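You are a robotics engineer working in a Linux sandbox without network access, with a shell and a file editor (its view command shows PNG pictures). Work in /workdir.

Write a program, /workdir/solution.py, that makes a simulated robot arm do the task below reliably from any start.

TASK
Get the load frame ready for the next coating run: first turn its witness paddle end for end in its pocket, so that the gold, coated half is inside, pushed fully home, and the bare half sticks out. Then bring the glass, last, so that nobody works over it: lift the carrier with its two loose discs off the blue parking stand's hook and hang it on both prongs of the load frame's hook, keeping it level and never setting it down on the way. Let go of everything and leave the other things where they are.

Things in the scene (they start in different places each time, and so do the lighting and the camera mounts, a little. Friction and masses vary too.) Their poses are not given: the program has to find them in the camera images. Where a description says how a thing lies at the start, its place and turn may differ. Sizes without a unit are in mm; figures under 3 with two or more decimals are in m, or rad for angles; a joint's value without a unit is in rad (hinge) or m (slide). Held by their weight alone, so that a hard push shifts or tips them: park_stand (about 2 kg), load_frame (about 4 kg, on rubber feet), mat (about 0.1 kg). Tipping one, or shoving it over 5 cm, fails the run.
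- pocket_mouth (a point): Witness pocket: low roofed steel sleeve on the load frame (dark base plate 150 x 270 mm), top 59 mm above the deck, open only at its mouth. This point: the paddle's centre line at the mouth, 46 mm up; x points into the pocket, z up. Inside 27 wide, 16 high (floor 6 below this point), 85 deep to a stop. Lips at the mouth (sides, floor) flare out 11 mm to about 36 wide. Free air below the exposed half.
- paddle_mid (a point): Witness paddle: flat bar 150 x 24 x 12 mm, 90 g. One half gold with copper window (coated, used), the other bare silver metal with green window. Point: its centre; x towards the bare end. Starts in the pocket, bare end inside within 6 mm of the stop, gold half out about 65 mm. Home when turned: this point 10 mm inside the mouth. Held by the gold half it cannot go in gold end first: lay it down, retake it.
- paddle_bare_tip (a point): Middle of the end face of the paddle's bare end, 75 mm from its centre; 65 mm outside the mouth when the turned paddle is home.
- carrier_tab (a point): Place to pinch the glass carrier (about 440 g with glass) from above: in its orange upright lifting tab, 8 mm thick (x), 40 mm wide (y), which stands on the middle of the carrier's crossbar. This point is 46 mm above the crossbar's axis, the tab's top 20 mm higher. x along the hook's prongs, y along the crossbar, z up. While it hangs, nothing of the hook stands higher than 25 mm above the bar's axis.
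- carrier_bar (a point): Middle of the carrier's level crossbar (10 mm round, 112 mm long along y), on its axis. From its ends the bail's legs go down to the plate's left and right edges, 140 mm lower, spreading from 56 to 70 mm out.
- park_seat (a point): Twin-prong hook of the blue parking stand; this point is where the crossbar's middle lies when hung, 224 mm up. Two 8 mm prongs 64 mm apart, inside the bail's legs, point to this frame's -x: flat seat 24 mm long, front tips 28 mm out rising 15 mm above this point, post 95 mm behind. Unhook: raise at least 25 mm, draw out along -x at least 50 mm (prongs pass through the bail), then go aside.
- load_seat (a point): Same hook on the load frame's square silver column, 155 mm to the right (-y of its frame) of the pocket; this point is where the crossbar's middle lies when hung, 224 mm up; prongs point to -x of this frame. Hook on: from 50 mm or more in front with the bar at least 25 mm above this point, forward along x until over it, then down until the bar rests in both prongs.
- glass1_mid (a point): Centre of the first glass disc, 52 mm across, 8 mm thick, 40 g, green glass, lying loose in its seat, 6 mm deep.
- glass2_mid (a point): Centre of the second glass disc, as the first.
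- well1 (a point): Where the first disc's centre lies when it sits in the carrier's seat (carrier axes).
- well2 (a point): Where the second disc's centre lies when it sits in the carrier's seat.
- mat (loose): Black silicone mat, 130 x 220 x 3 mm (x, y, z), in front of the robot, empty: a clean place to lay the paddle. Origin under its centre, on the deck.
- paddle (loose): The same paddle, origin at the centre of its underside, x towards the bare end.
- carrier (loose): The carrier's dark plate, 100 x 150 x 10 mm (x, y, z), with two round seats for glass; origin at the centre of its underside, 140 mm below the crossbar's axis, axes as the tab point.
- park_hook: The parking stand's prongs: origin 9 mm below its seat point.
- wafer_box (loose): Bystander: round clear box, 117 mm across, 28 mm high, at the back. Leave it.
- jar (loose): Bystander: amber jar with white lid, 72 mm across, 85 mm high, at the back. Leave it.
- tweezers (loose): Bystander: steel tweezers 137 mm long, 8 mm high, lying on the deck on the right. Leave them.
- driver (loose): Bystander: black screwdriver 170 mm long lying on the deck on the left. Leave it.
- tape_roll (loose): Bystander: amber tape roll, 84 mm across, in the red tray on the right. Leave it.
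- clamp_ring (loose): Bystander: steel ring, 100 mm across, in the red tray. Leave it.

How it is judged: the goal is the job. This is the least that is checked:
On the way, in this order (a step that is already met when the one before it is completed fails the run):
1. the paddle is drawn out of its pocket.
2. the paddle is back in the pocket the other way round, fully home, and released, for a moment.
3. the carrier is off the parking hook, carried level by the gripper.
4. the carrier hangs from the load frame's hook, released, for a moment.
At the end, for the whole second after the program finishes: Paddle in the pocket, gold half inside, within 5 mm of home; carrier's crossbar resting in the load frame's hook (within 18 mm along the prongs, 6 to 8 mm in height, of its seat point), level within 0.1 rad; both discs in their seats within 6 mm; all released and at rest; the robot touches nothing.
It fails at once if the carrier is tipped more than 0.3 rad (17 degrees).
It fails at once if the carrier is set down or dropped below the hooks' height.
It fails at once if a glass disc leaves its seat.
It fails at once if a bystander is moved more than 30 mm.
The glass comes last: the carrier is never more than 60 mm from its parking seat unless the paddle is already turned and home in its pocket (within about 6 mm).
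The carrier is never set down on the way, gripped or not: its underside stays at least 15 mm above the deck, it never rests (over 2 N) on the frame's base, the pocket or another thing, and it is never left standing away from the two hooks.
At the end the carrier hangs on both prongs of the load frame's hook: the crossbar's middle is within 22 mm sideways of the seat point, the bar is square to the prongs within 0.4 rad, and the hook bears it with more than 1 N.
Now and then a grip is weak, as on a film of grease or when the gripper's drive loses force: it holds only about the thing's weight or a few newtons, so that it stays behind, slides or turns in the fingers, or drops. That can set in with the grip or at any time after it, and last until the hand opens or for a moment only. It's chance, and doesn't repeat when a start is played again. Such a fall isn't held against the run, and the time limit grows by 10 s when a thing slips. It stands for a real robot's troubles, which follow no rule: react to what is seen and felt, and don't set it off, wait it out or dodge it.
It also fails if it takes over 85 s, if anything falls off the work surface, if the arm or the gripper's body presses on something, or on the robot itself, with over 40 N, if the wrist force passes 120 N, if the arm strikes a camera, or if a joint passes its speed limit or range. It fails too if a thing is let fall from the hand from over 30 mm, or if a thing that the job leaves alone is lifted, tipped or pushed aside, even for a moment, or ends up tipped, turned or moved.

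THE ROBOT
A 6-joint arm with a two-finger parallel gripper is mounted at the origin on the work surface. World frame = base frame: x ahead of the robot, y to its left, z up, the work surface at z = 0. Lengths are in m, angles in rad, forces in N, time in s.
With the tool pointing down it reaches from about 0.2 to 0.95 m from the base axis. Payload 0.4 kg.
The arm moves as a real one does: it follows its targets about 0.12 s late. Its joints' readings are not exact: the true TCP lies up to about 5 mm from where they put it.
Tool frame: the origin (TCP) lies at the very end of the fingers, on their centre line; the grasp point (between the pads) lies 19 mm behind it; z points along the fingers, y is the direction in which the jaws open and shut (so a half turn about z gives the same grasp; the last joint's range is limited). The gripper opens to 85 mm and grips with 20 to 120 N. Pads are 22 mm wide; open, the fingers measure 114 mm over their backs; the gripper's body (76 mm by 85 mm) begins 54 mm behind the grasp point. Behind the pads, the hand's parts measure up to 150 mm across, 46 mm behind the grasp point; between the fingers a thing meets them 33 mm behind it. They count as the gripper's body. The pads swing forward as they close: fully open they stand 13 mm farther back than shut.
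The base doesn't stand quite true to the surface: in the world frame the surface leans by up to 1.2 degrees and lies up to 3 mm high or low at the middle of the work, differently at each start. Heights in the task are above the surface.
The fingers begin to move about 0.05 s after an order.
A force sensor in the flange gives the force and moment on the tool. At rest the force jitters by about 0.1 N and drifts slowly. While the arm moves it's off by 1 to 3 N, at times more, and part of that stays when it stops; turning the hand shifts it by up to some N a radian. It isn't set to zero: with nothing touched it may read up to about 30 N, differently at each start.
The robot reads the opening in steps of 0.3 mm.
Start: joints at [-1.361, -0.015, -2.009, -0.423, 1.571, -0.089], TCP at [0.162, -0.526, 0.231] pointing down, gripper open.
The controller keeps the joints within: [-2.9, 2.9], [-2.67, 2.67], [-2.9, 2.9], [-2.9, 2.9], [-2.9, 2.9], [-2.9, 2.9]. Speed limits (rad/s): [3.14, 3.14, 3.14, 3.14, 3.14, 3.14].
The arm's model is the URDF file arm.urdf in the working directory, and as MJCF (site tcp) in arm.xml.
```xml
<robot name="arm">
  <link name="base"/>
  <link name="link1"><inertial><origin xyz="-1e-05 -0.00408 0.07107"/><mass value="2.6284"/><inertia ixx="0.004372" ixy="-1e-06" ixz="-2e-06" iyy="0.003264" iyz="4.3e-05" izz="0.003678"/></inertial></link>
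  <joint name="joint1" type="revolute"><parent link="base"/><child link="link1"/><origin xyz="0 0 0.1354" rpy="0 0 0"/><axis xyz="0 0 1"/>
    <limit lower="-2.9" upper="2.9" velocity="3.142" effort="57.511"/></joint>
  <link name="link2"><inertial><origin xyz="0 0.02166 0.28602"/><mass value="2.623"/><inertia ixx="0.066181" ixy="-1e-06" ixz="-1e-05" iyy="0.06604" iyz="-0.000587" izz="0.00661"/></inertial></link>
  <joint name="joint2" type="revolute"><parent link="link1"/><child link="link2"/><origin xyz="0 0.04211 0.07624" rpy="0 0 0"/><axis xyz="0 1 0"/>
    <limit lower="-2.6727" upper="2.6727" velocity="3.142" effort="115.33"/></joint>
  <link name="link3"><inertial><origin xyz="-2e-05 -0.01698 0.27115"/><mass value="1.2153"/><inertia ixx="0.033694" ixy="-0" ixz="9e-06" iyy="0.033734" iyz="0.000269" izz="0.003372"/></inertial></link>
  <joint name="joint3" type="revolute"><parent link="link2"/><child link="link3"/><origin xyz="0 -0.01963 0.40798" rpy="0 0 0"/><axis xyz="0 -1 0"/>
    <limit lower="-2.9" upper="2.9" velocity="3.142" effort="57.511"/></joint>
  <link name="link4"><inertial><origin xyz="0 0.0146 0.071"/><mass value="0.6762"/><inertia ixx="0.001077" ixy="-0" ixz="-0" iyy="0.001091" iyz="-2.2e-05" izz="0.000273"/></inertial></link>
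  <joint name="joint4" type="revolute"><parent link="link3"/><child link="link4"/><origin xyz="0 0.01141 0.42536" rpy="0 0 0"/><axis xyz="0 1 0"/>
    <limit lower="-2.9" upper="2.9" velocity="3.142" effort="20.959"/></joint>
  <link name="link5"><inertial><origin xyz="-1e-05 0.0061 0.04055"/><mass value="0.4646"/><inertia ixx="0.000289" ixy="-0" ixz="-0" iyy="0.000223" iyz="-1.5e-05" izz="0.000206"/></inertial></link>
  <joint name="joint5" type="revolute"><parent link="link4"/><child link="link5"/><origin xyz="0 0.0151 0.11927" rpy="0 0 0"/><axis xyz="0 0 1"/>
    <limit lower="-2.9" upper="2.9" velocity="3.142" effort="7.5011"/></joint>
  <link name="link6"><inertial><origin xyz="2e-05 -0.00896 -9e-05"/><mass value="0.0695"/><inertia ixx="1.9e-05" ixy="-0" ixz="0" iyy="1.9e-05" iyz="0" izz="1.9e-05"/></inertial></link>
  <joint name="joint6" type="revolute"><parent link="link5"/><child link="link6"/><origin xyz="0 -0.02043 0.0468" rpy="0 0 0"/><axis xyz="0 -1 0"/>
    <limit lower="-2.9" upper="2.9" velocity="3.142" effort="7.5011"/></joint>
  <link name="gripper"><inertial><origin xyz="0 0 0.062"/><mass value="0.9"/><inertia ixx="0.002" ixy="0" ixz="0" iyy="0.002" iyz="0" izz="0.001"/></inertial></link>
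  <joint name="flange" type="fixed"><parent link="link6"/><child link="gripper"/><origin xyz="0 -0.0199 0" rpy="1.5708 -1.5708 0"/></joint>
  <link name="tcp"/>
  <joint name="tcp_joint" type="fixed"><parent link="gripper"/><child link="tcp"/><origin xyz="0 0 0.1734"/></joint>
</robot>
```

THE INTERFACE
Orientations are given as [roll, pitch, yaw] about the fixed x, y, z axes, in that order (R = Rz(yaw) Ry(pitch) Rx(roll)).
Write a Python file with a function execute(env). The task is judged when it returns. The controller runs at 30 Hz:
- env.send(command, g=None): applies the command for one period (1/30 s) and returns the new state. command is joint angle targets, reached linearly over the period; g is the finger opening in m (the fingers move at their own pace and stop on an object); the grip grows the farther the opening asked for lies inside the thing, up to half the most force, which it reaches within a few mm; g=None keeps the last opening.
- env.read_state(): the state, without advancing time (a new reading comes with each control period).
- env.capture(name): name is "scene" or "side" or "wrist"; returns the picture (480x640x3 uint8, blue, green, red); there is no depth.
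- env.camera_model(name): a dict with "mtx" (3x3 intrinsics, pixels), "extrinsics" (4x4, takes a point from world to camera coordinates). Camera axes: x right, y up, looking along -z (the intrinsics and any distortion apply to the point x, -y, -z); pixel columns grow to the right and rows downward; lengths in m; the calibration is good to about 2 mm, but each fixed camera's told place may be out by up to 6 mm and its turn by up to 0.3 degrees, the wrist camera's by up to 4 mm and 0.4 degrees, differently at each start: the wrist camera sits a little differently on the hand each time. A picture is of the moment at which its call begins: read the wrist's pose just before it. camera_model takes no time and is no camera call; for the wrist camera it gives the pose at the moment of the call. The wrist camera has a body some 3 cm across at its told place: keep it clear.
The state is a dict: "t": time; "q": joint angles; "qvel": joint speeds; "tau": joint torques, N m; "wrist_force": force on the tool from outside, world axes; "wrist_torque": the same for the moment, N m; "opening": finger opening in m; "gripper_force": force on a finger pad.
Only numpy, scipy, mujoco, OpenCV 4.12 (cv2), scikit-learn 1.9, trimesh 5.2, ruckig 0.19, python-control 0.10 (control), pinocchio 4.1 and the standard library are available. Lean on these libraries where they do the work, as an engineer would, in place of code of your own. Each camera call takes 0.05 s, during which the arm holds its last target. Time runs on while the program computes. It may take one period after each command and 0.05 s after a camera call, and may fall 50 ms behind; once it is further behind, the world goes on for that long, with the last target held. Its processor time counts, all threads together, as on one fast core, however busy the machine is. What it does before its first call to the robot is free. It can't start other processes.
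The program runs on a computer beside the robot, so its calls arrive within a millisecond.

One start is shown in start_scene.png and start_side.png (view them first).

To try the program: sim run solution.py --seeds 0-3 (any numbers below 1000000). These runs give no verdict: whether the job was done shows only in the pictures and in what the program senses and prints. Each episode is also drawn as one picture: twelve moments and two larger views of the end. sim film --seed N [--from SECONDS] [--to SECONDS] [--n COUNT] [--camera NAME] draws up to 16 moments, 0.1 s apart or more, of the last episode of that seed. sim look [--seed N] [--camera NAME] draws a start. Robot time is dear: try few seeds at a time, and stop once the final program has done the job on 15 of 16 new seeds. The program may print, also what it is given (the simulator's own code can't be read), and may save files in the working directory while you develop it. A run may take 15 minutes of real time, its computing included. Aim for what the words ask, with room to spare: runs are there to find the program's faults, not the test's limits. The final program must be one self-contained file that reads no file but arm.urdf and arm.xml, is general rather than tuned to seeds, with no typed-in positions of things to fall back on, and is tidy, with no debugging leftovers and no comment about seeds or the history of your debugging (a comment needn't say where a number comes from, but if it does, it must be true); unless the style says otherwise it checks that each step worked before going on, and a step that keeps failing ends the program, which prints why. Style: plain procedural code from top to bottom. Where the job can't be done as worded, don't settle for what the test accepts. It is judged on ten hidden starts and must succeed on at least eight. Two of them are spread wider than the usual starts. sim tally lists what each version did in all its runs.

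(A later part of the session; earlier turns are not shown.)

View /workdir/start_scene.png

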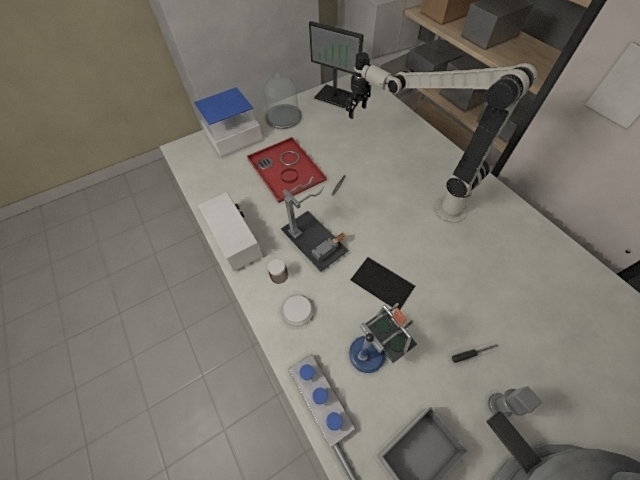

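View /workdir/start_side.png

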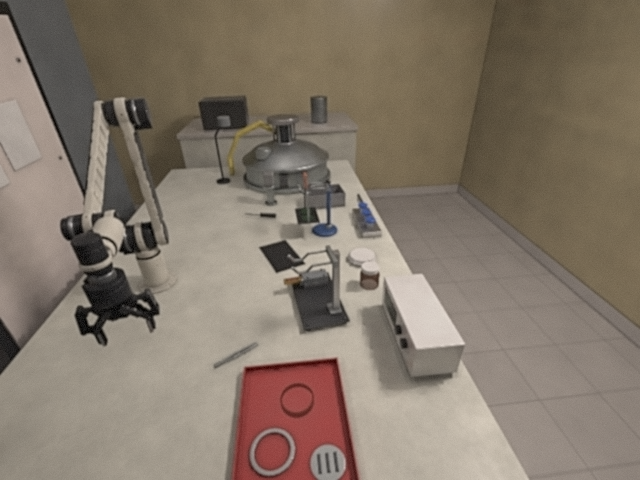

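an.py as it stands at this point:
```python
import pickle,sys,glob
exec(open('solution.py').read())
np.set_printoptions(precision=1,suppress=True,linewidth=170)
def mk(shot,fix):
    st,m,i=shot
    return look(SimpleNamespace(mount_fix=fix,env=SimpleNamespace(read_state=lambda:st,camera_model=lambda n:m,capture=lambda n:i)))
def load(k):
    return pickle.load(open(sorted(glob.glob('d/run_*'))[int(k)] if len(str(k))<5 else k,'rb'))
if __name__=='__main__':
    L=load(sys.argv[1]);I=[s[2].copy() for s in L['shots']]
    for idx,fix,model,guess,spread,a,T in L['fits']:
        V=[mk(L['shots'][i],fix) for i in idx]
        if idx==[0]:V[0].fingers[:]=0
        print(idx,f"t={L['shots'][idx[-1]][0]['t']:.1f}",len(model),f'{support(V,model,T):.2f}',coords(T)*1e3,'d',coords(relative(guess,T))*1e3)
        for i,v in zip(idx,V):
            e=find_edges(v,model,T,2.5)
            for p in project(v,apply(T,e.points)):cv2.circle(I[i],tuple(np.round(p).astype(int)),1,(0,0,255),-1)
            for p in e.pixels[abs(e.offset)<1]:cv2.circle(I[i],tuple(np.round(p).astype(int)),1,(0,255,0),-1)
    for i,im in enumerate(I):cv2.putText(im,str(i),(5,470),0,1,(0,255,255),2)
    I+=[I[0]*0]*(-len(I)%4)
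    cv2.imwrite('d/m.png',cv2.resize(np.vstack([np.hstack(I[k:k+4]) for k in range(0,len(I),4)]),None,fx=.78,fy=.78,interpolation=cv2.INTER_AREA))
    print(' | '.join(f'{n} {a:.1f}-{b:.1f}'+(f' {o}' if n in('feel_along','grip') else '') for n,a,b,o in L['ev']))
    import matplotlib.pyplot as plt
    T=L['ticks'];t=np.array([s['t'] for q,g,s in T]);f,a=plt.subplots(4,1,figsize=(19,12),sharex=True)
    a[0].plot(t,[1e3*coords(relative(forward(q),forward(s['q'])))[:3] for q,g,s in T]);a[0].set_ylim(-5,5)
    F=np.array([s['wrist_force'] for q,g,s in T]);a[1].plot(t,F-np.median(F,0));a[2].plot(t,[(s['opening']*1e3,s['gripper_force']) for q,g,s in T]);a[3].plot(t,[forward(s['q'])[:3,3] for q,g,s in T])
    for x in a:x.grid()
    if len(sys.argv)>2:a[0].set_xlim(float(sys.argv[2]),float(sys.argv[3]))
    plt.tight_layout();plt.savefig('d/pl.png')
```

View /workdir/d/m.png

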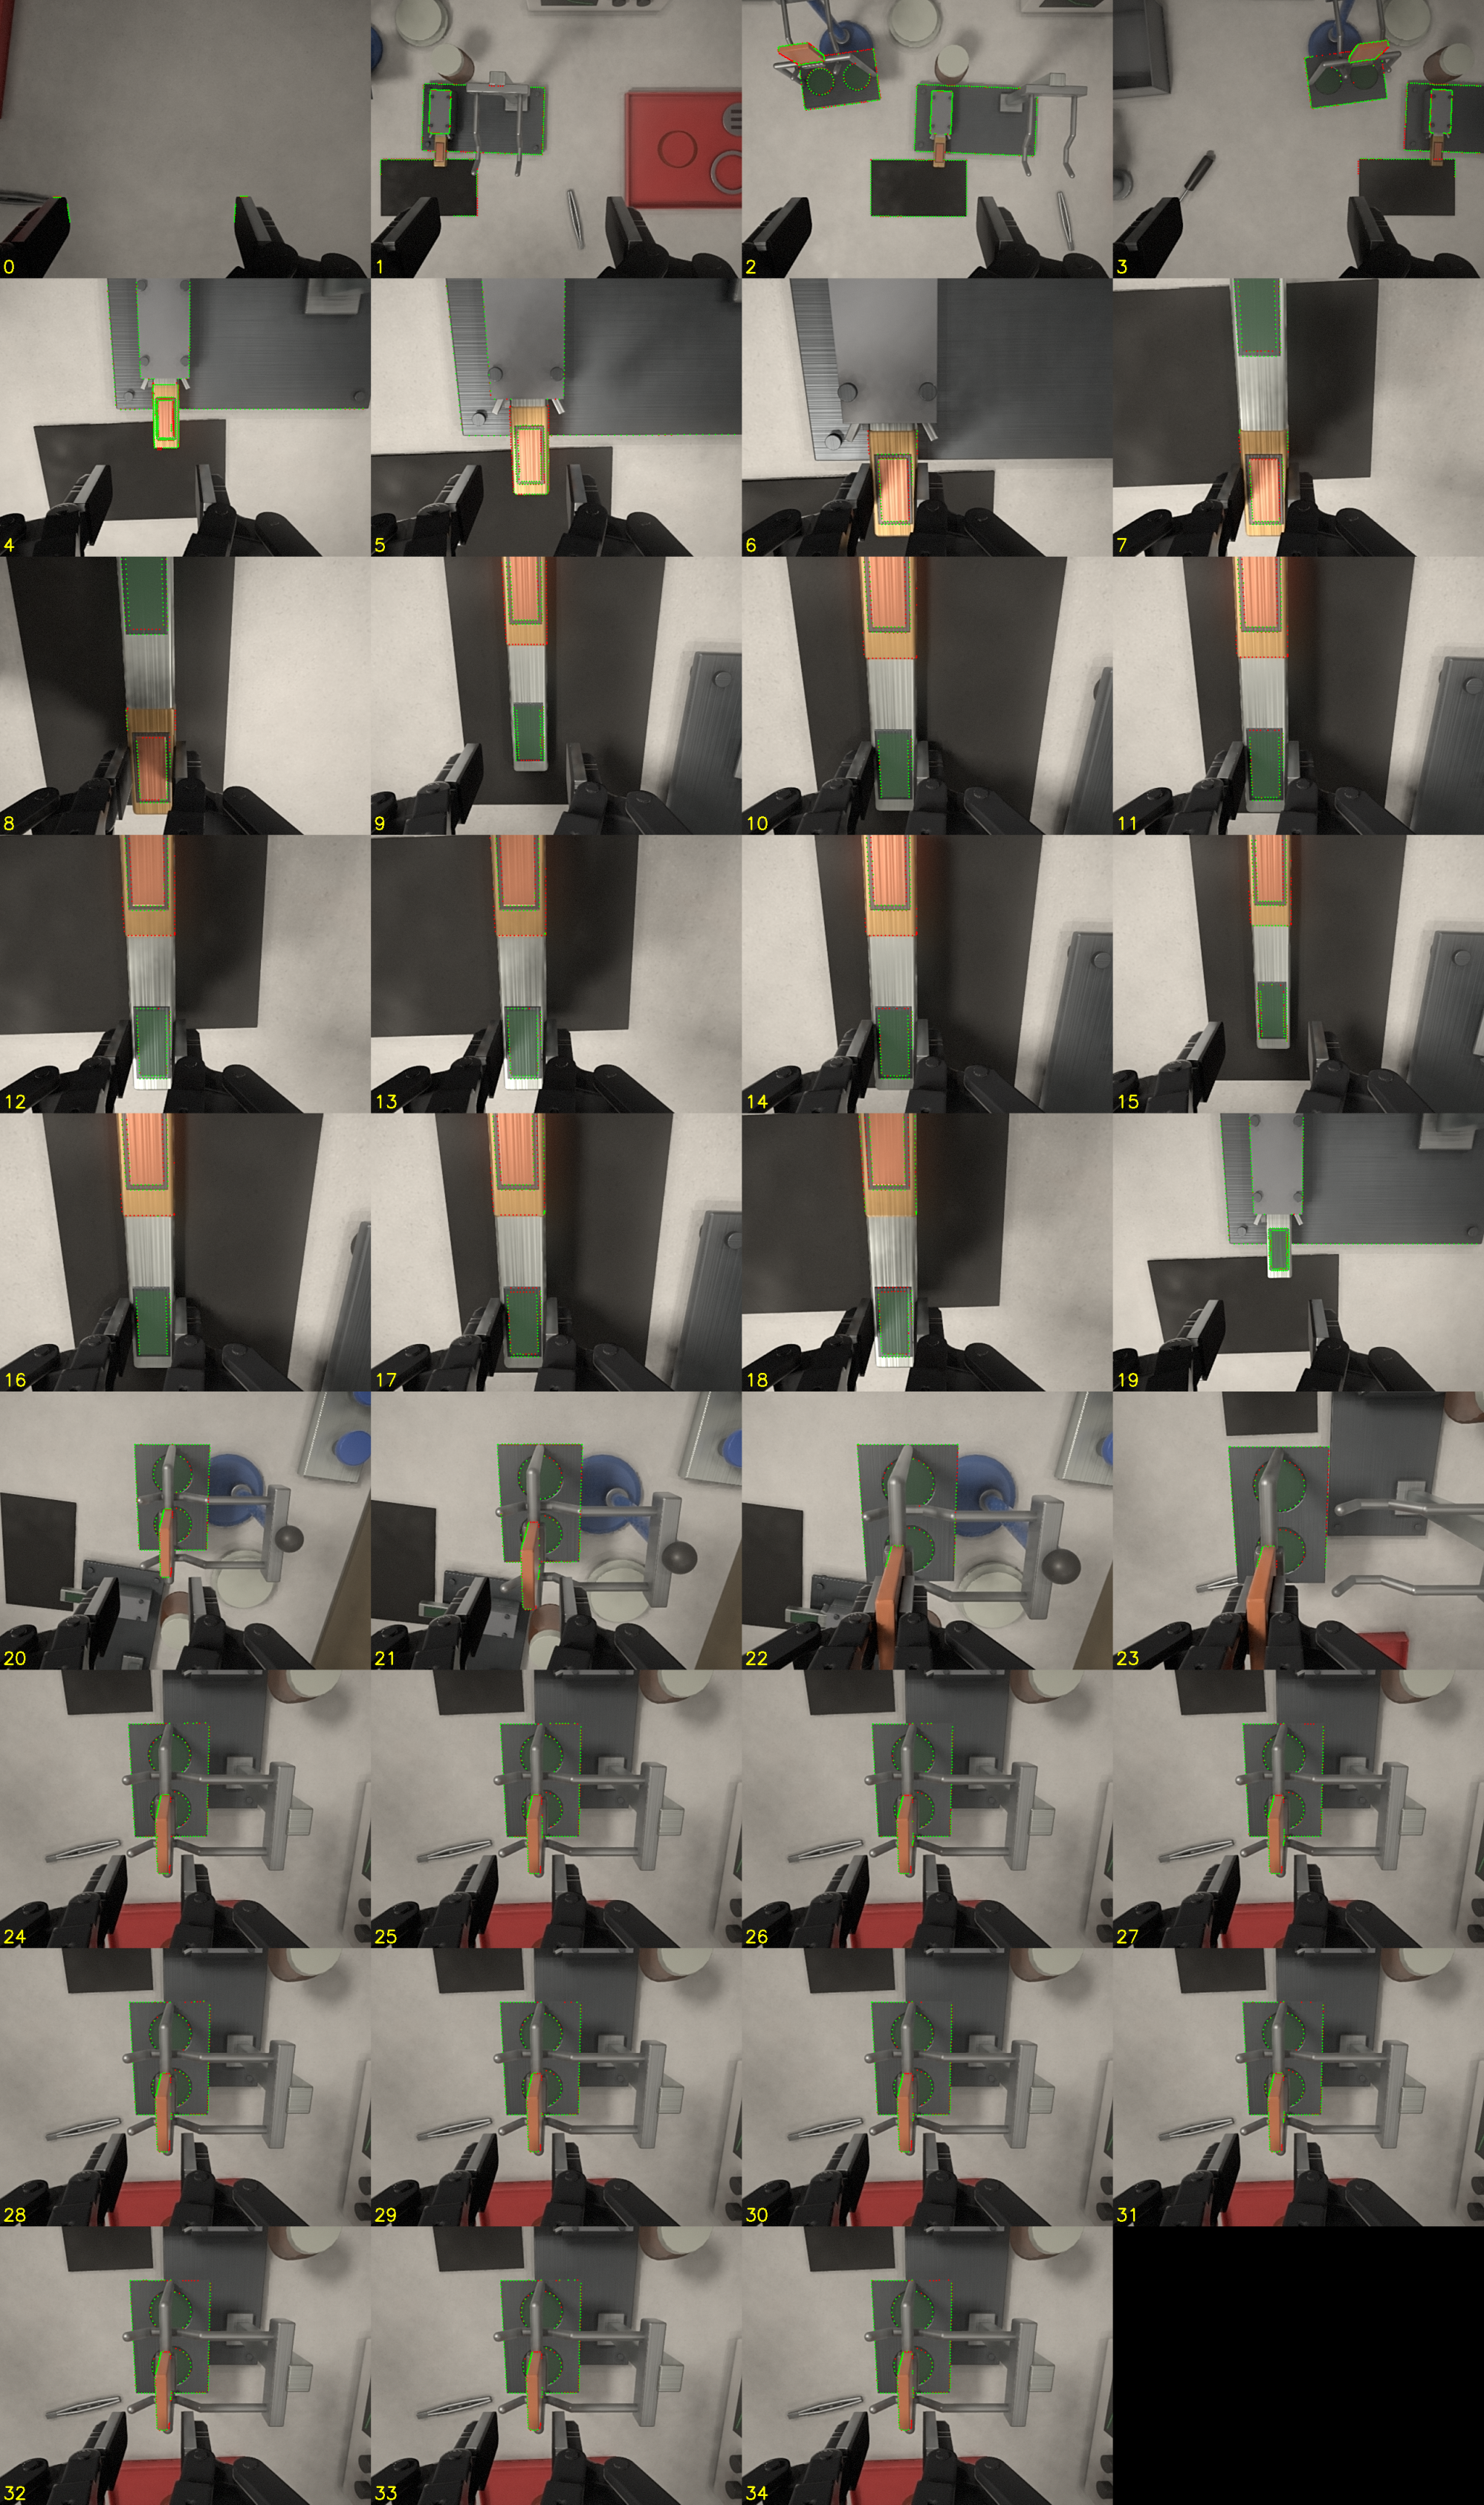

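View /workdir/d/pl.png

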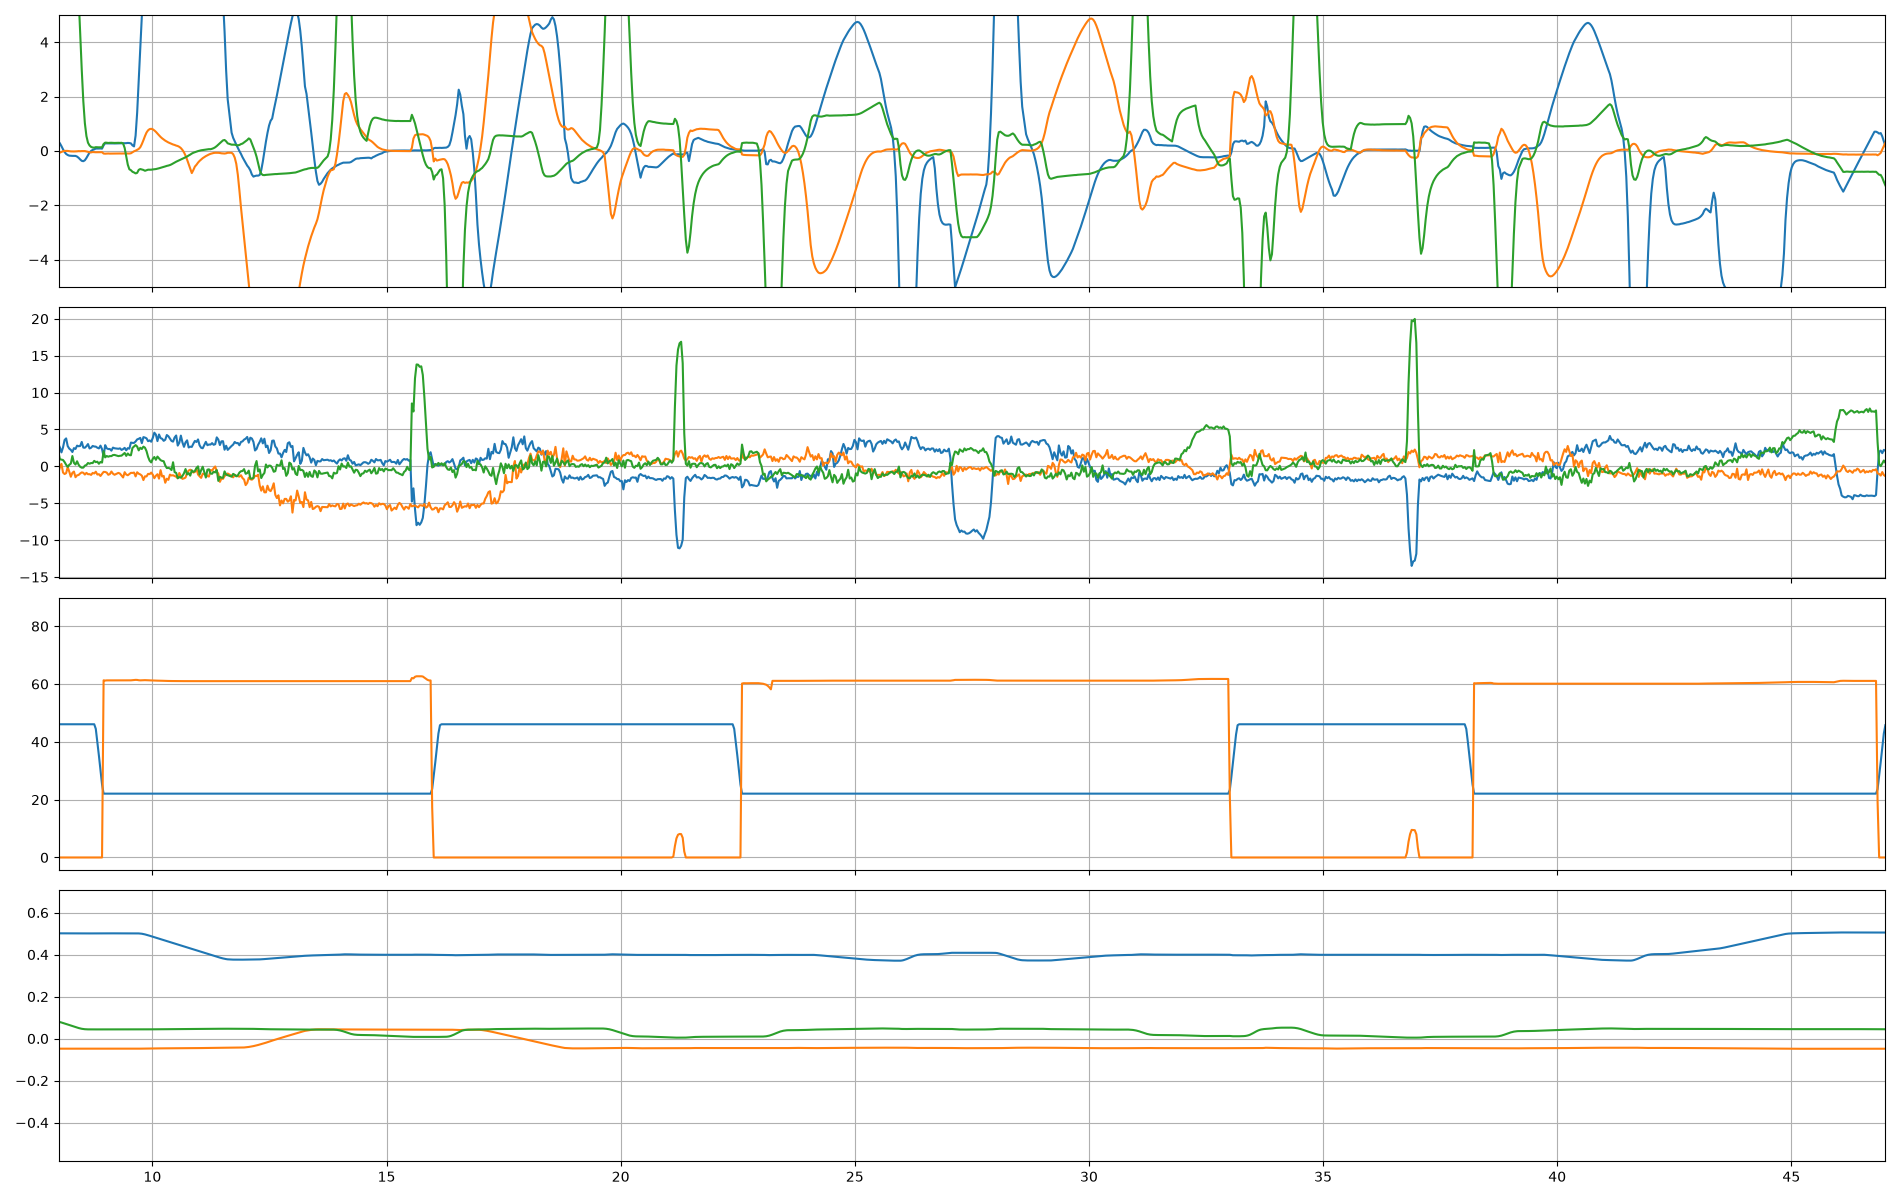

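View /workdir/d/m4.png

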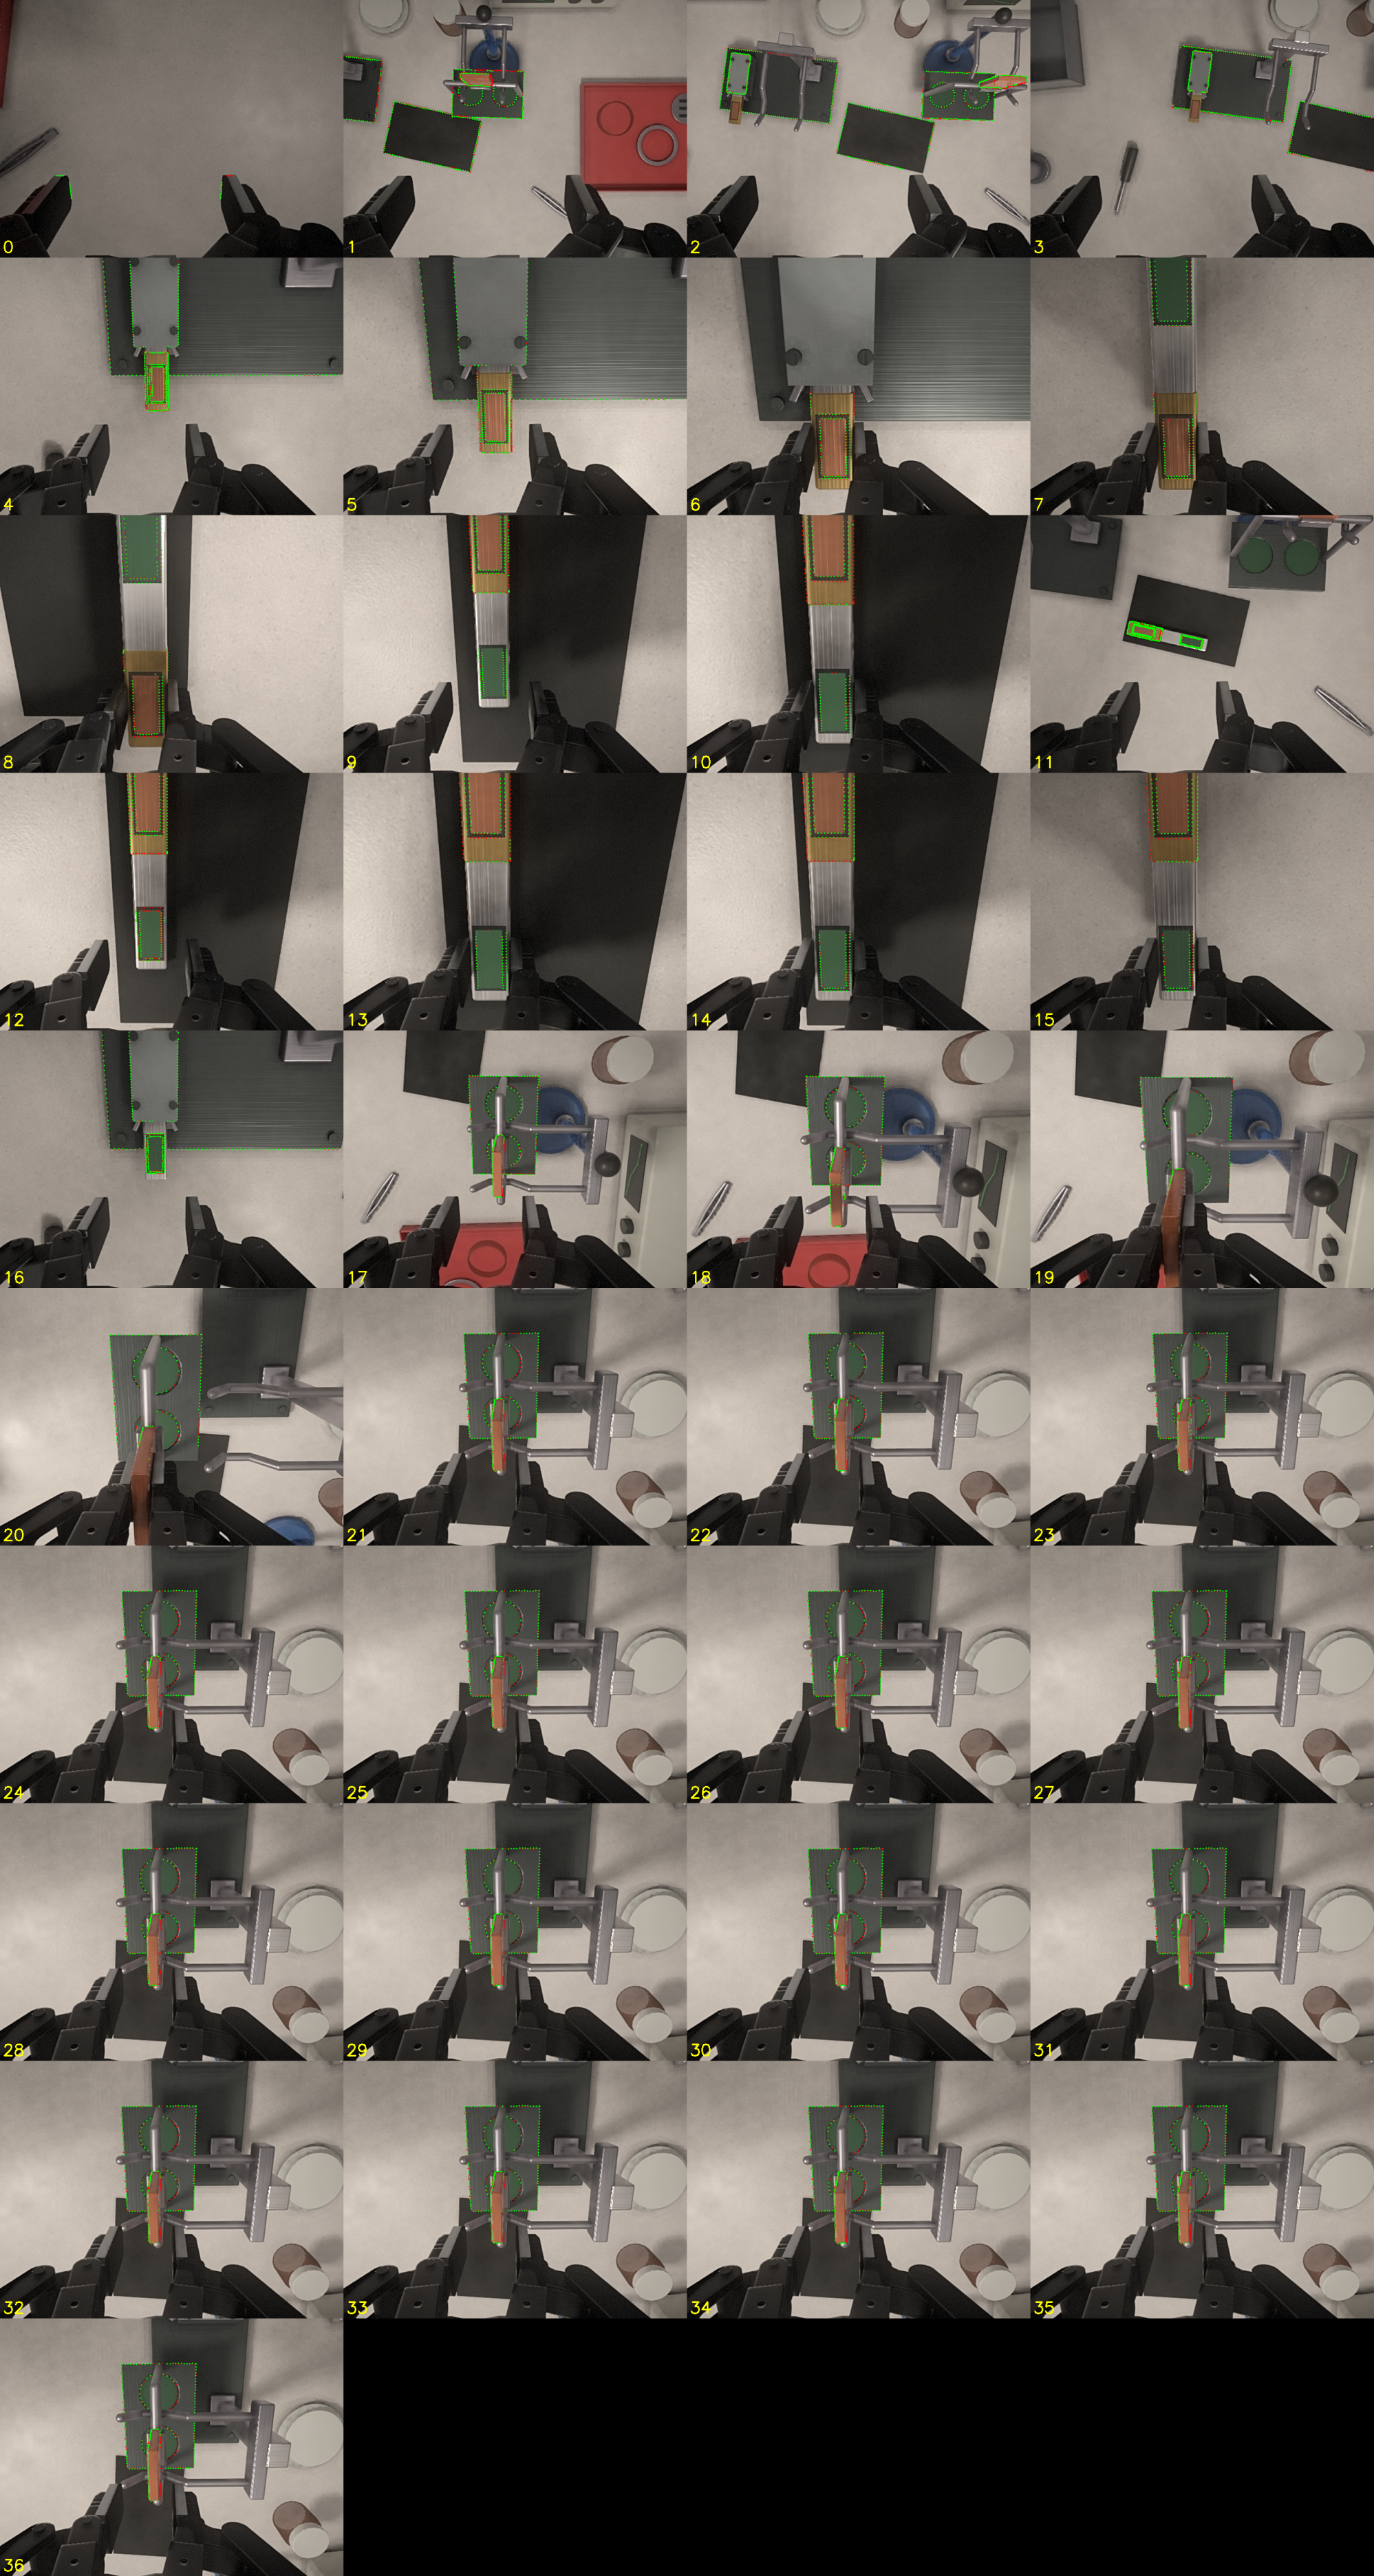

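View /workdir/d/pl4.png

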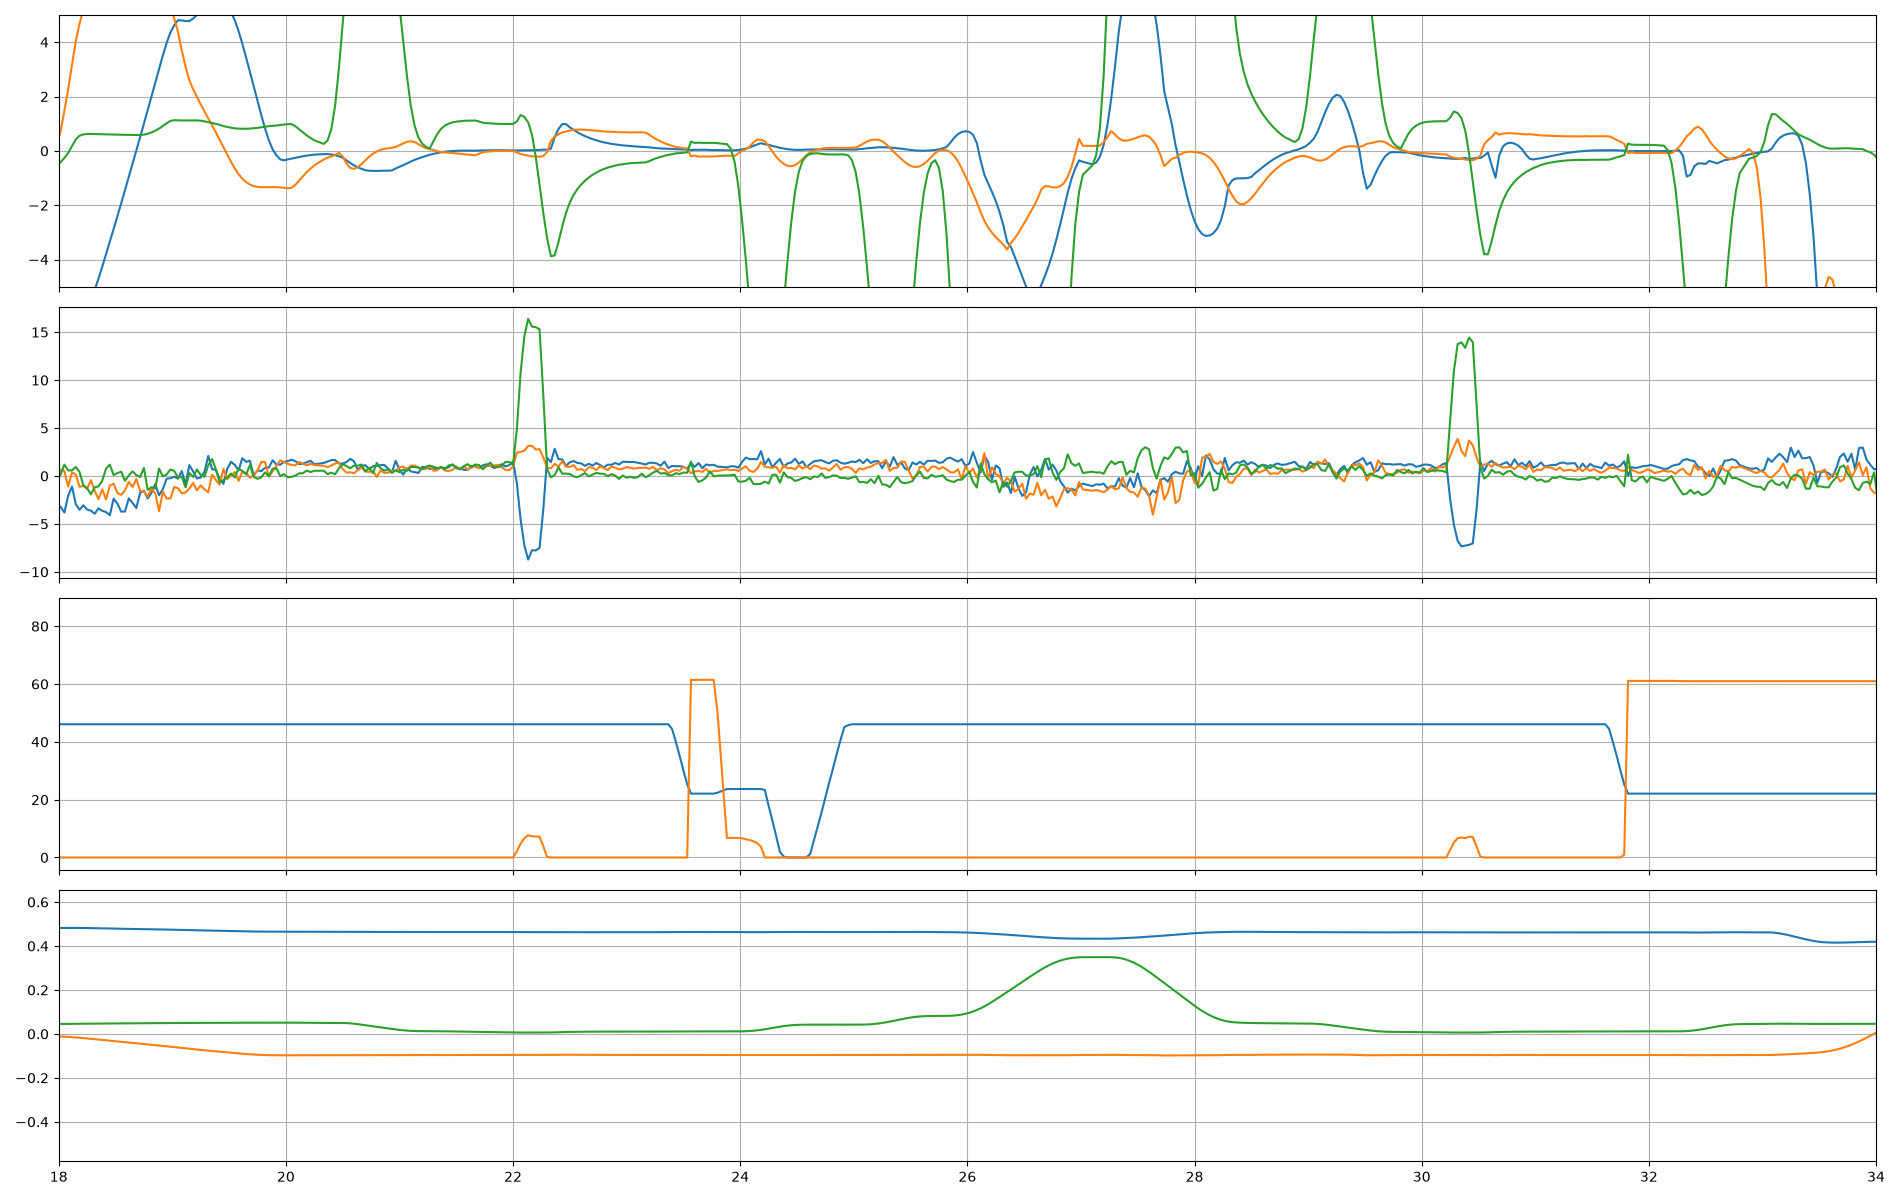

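```bash
cd /workdir; cat > t2.py <<'E'
exec(open('an.py').read().split('if __name__')[0]);import time
import matplotlib.pyplot as plt
fs=sorted(glob.glob('d/run_*'));f,ax=plt.subplots(len(fs),2,figsize=(18,3*len(fs)))
def learn(view,model,T):
    out=[]
    for row in model:
        e=find_edges(view,row[None],T,2.5) if in_sight(view,project(view,apply(T,row[None,:3])))[0] else None
        if e is None or not len(e.points):continue
        C=relative(T,view.camera);d=C[:3,:3]@np.r_[(e.pixels[0]-view.mtx[:2,2])/view.mtx[0,0],1]
        r=row.copy();r[:3]=C[:3,3]+d*(row[2]-C[2,3])/d[2];out.append(r)
    return np.array(out)
W=np.vstack([window(GOLD,LIGHT),window(BARE,GREEN)])
subs=dict(outer=W[W[:,15]==DARK],lum=W[W[:,15]!=GREEN],all=W)
for n,fn in enumerate(fs):
    L=load(fn);fix=L['fits'][1][1];print(fn,coords(fix)[:3]*1e3,coords(relative(forward(L['shots'][0][0]['q']),mk(L['shots'][0],fix).camera))*1e3)
    ref=None
    for idx,_,model,guess,spread,a,T in L['fits']:
        if len(model)==len(PADDLE) and tuple(spread[:3])==(0.005,0.002,1e-4):
            v=mk(L['shots'][idx[0]],fix);held=relative(v.hand,T);ref={k:learn(v,m,T) for k,m in subs.items()};print(' grip',idx)
        elif ref and tuple(spread)==IN_HAND_SPREAD and a==((8,4,2),):
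            v=mk(L['shots'][idx[0]],fix);s=''
            for k,m in ref.items():
                T=fit([v],m,v.hand@held,IN_HAND_SPREAD,(6,3,2));d=relative(v.hand@held,T)
                s+=f" {k}: grip {apply(d,[.044,0,0])[2]*1e3:5.1f} tip {apply(d,[-.075,0,0])[2]*1e3:5.1f} sup {support([v],m,T):.2f}"
            print('  ',idx,s)
    T=L['ticks'];t=np.array([s['t'] for q,g,s in T]);F=np.array([s['wrist_force'] for q,g,s in T])
    ev=[e for e in L['ev'] if e[0]=='feel_along']
    for a,(t0,t1) in zip(ax[n],((ev[0][1]-1.3,ev[0][2]),(ev[-4][1]-.3,ev[-2][2]+1.3))):
        k=(t>t0)&(t<t1);a.plot(t[k],F[k]-F[k][:4].mean(0));a.grid()
plt.tight_layout();plt.savefig('d/pl.png')
E
python t2.py
```

View /workdir/d/pl.png

```text
d/run_1799217445.80.pk [ 2.   0.9 -0.5] [   82.5   -11.7   140.7  2824.9    -0.8 -1571.1]
 grip [10]
   [11]  outer: grip  -0.1 tip  -0.4 sup 1.00 lum: grip  -0.1 tip  -0.3 sup 1.00 all: grip  -0.1 tip  -0.3 sup 1.00
   [12]  outer: grip  -0.0 tip  -0.2 sup 0.90 lum: grip   0.0 tip   0.3 sup 0.93 all: grip   0.1 tip   0.3 sup 0.94
d/run_1799217693.91.pk [-0.6 -0.2 -0.9] [   79.9   -12.8   140.4  2824.9    -0.8 -1571.1]
 grip [10]
   [11]  outer: grip  -0.5 tip  -0.6 sup 0.96 lum: grip  -0.2 tip  -0.5 sup 0.98 all: grip   0.0 tip  -0.5 sup 0.97
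   [12]  outer: grip   1.3 tip   2.6 sup 0.91 lum: grip  -0.7 tip  -1.2 sup 0.89 all: grip   1.2 tip  -0.6 sup 0.87
d/run_1799217699.66.pk [2.6 0.3 1.4] [   83.1   -12.3   142.7  2824.9    -0.8 -1571.1]
 grip [10]
   [11]  outer: grip  -0.1 tip  -0.2 sup 0.99 lum: grip  -0.1 tip  -0.2 sup 0.99 all: grip  -0.1 tip  -0.2 sup 0.99
   [12]  outer: grip   0.4 tip   1.5 sup 0.90 lum: grip   0.5 tip   0.8 sup 0.93 all: grip   0.4 tip   0.8 sup 0.95
d/run_1799217721.03.pk [ 1.2 -3.   0.2] [   81.7   -15.6   141.4  2824.9    -0.8 -1571.1]
 grip [10]
   [11]  outer: grip  -3.7 tip  -6.9 sup 1.00 lum: grip  -3.7 tip  -6.9 sup 1.00 all: grip  -1.8 tip  -7.2 sup 1.00
   [12]  outer: grip  -3.8 tip  -7.1 sup 1.00 lum: grip  -3.8 tip  -6.8 sup 1.00 all: grip  -2.8 tip  -6.8 sup 1.00
   [13]  outer: grip  -3.7 tip  -7.1 sup 1.00 lum: grip  -3.8 tip  -6.8 sup 1.00 all: grip  -2.8 tip  -6.7 sup 0.99
   [14]  outer: grip  -3.6 tip  -6.8 sup 1.00 lum: grip  -3.7 tip  -6.9 sup 1.00 all: grip  -2.0 tip  -7.2 sup 1.00
 grip [16]
   [17]  outer: grip  -0.3 tip  -0.4 sup 1.00 lum: grip  -0.3 tip  -0.4 sup 1.00 all: grip  -0.2 tip  -0.4 sup 1.00
   [18]  outer: grip  -0.3 tip  -0.6 sup 1.00 lum: grip  -0.4 tip  -0.4 sup 1.00 all: grip  -1.7 tip  -0.1 sup 1.00
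d/run_1799217732.64.pk [-0.6 -0.2  4. ] [   79.9   -12.8   145.2  2824.9    -0.8 -1571.1]
 grip [10]
 grip [13]
   [14]  outer: grip  -0.1 tip  -0.3 sup 0.98 lum: grip  -0.1 tip  -0.1 sup 0.99 all: grip  -0.1 tip  -0.1 sup 0.99
   [15]  outer: grip  -0.6 tip  -0.4 sup 0.98 lum: grip  -0.3 tip  -0.5 sup 0.99 all: grip   0.2 tip  -0.6 sup 0.98
```

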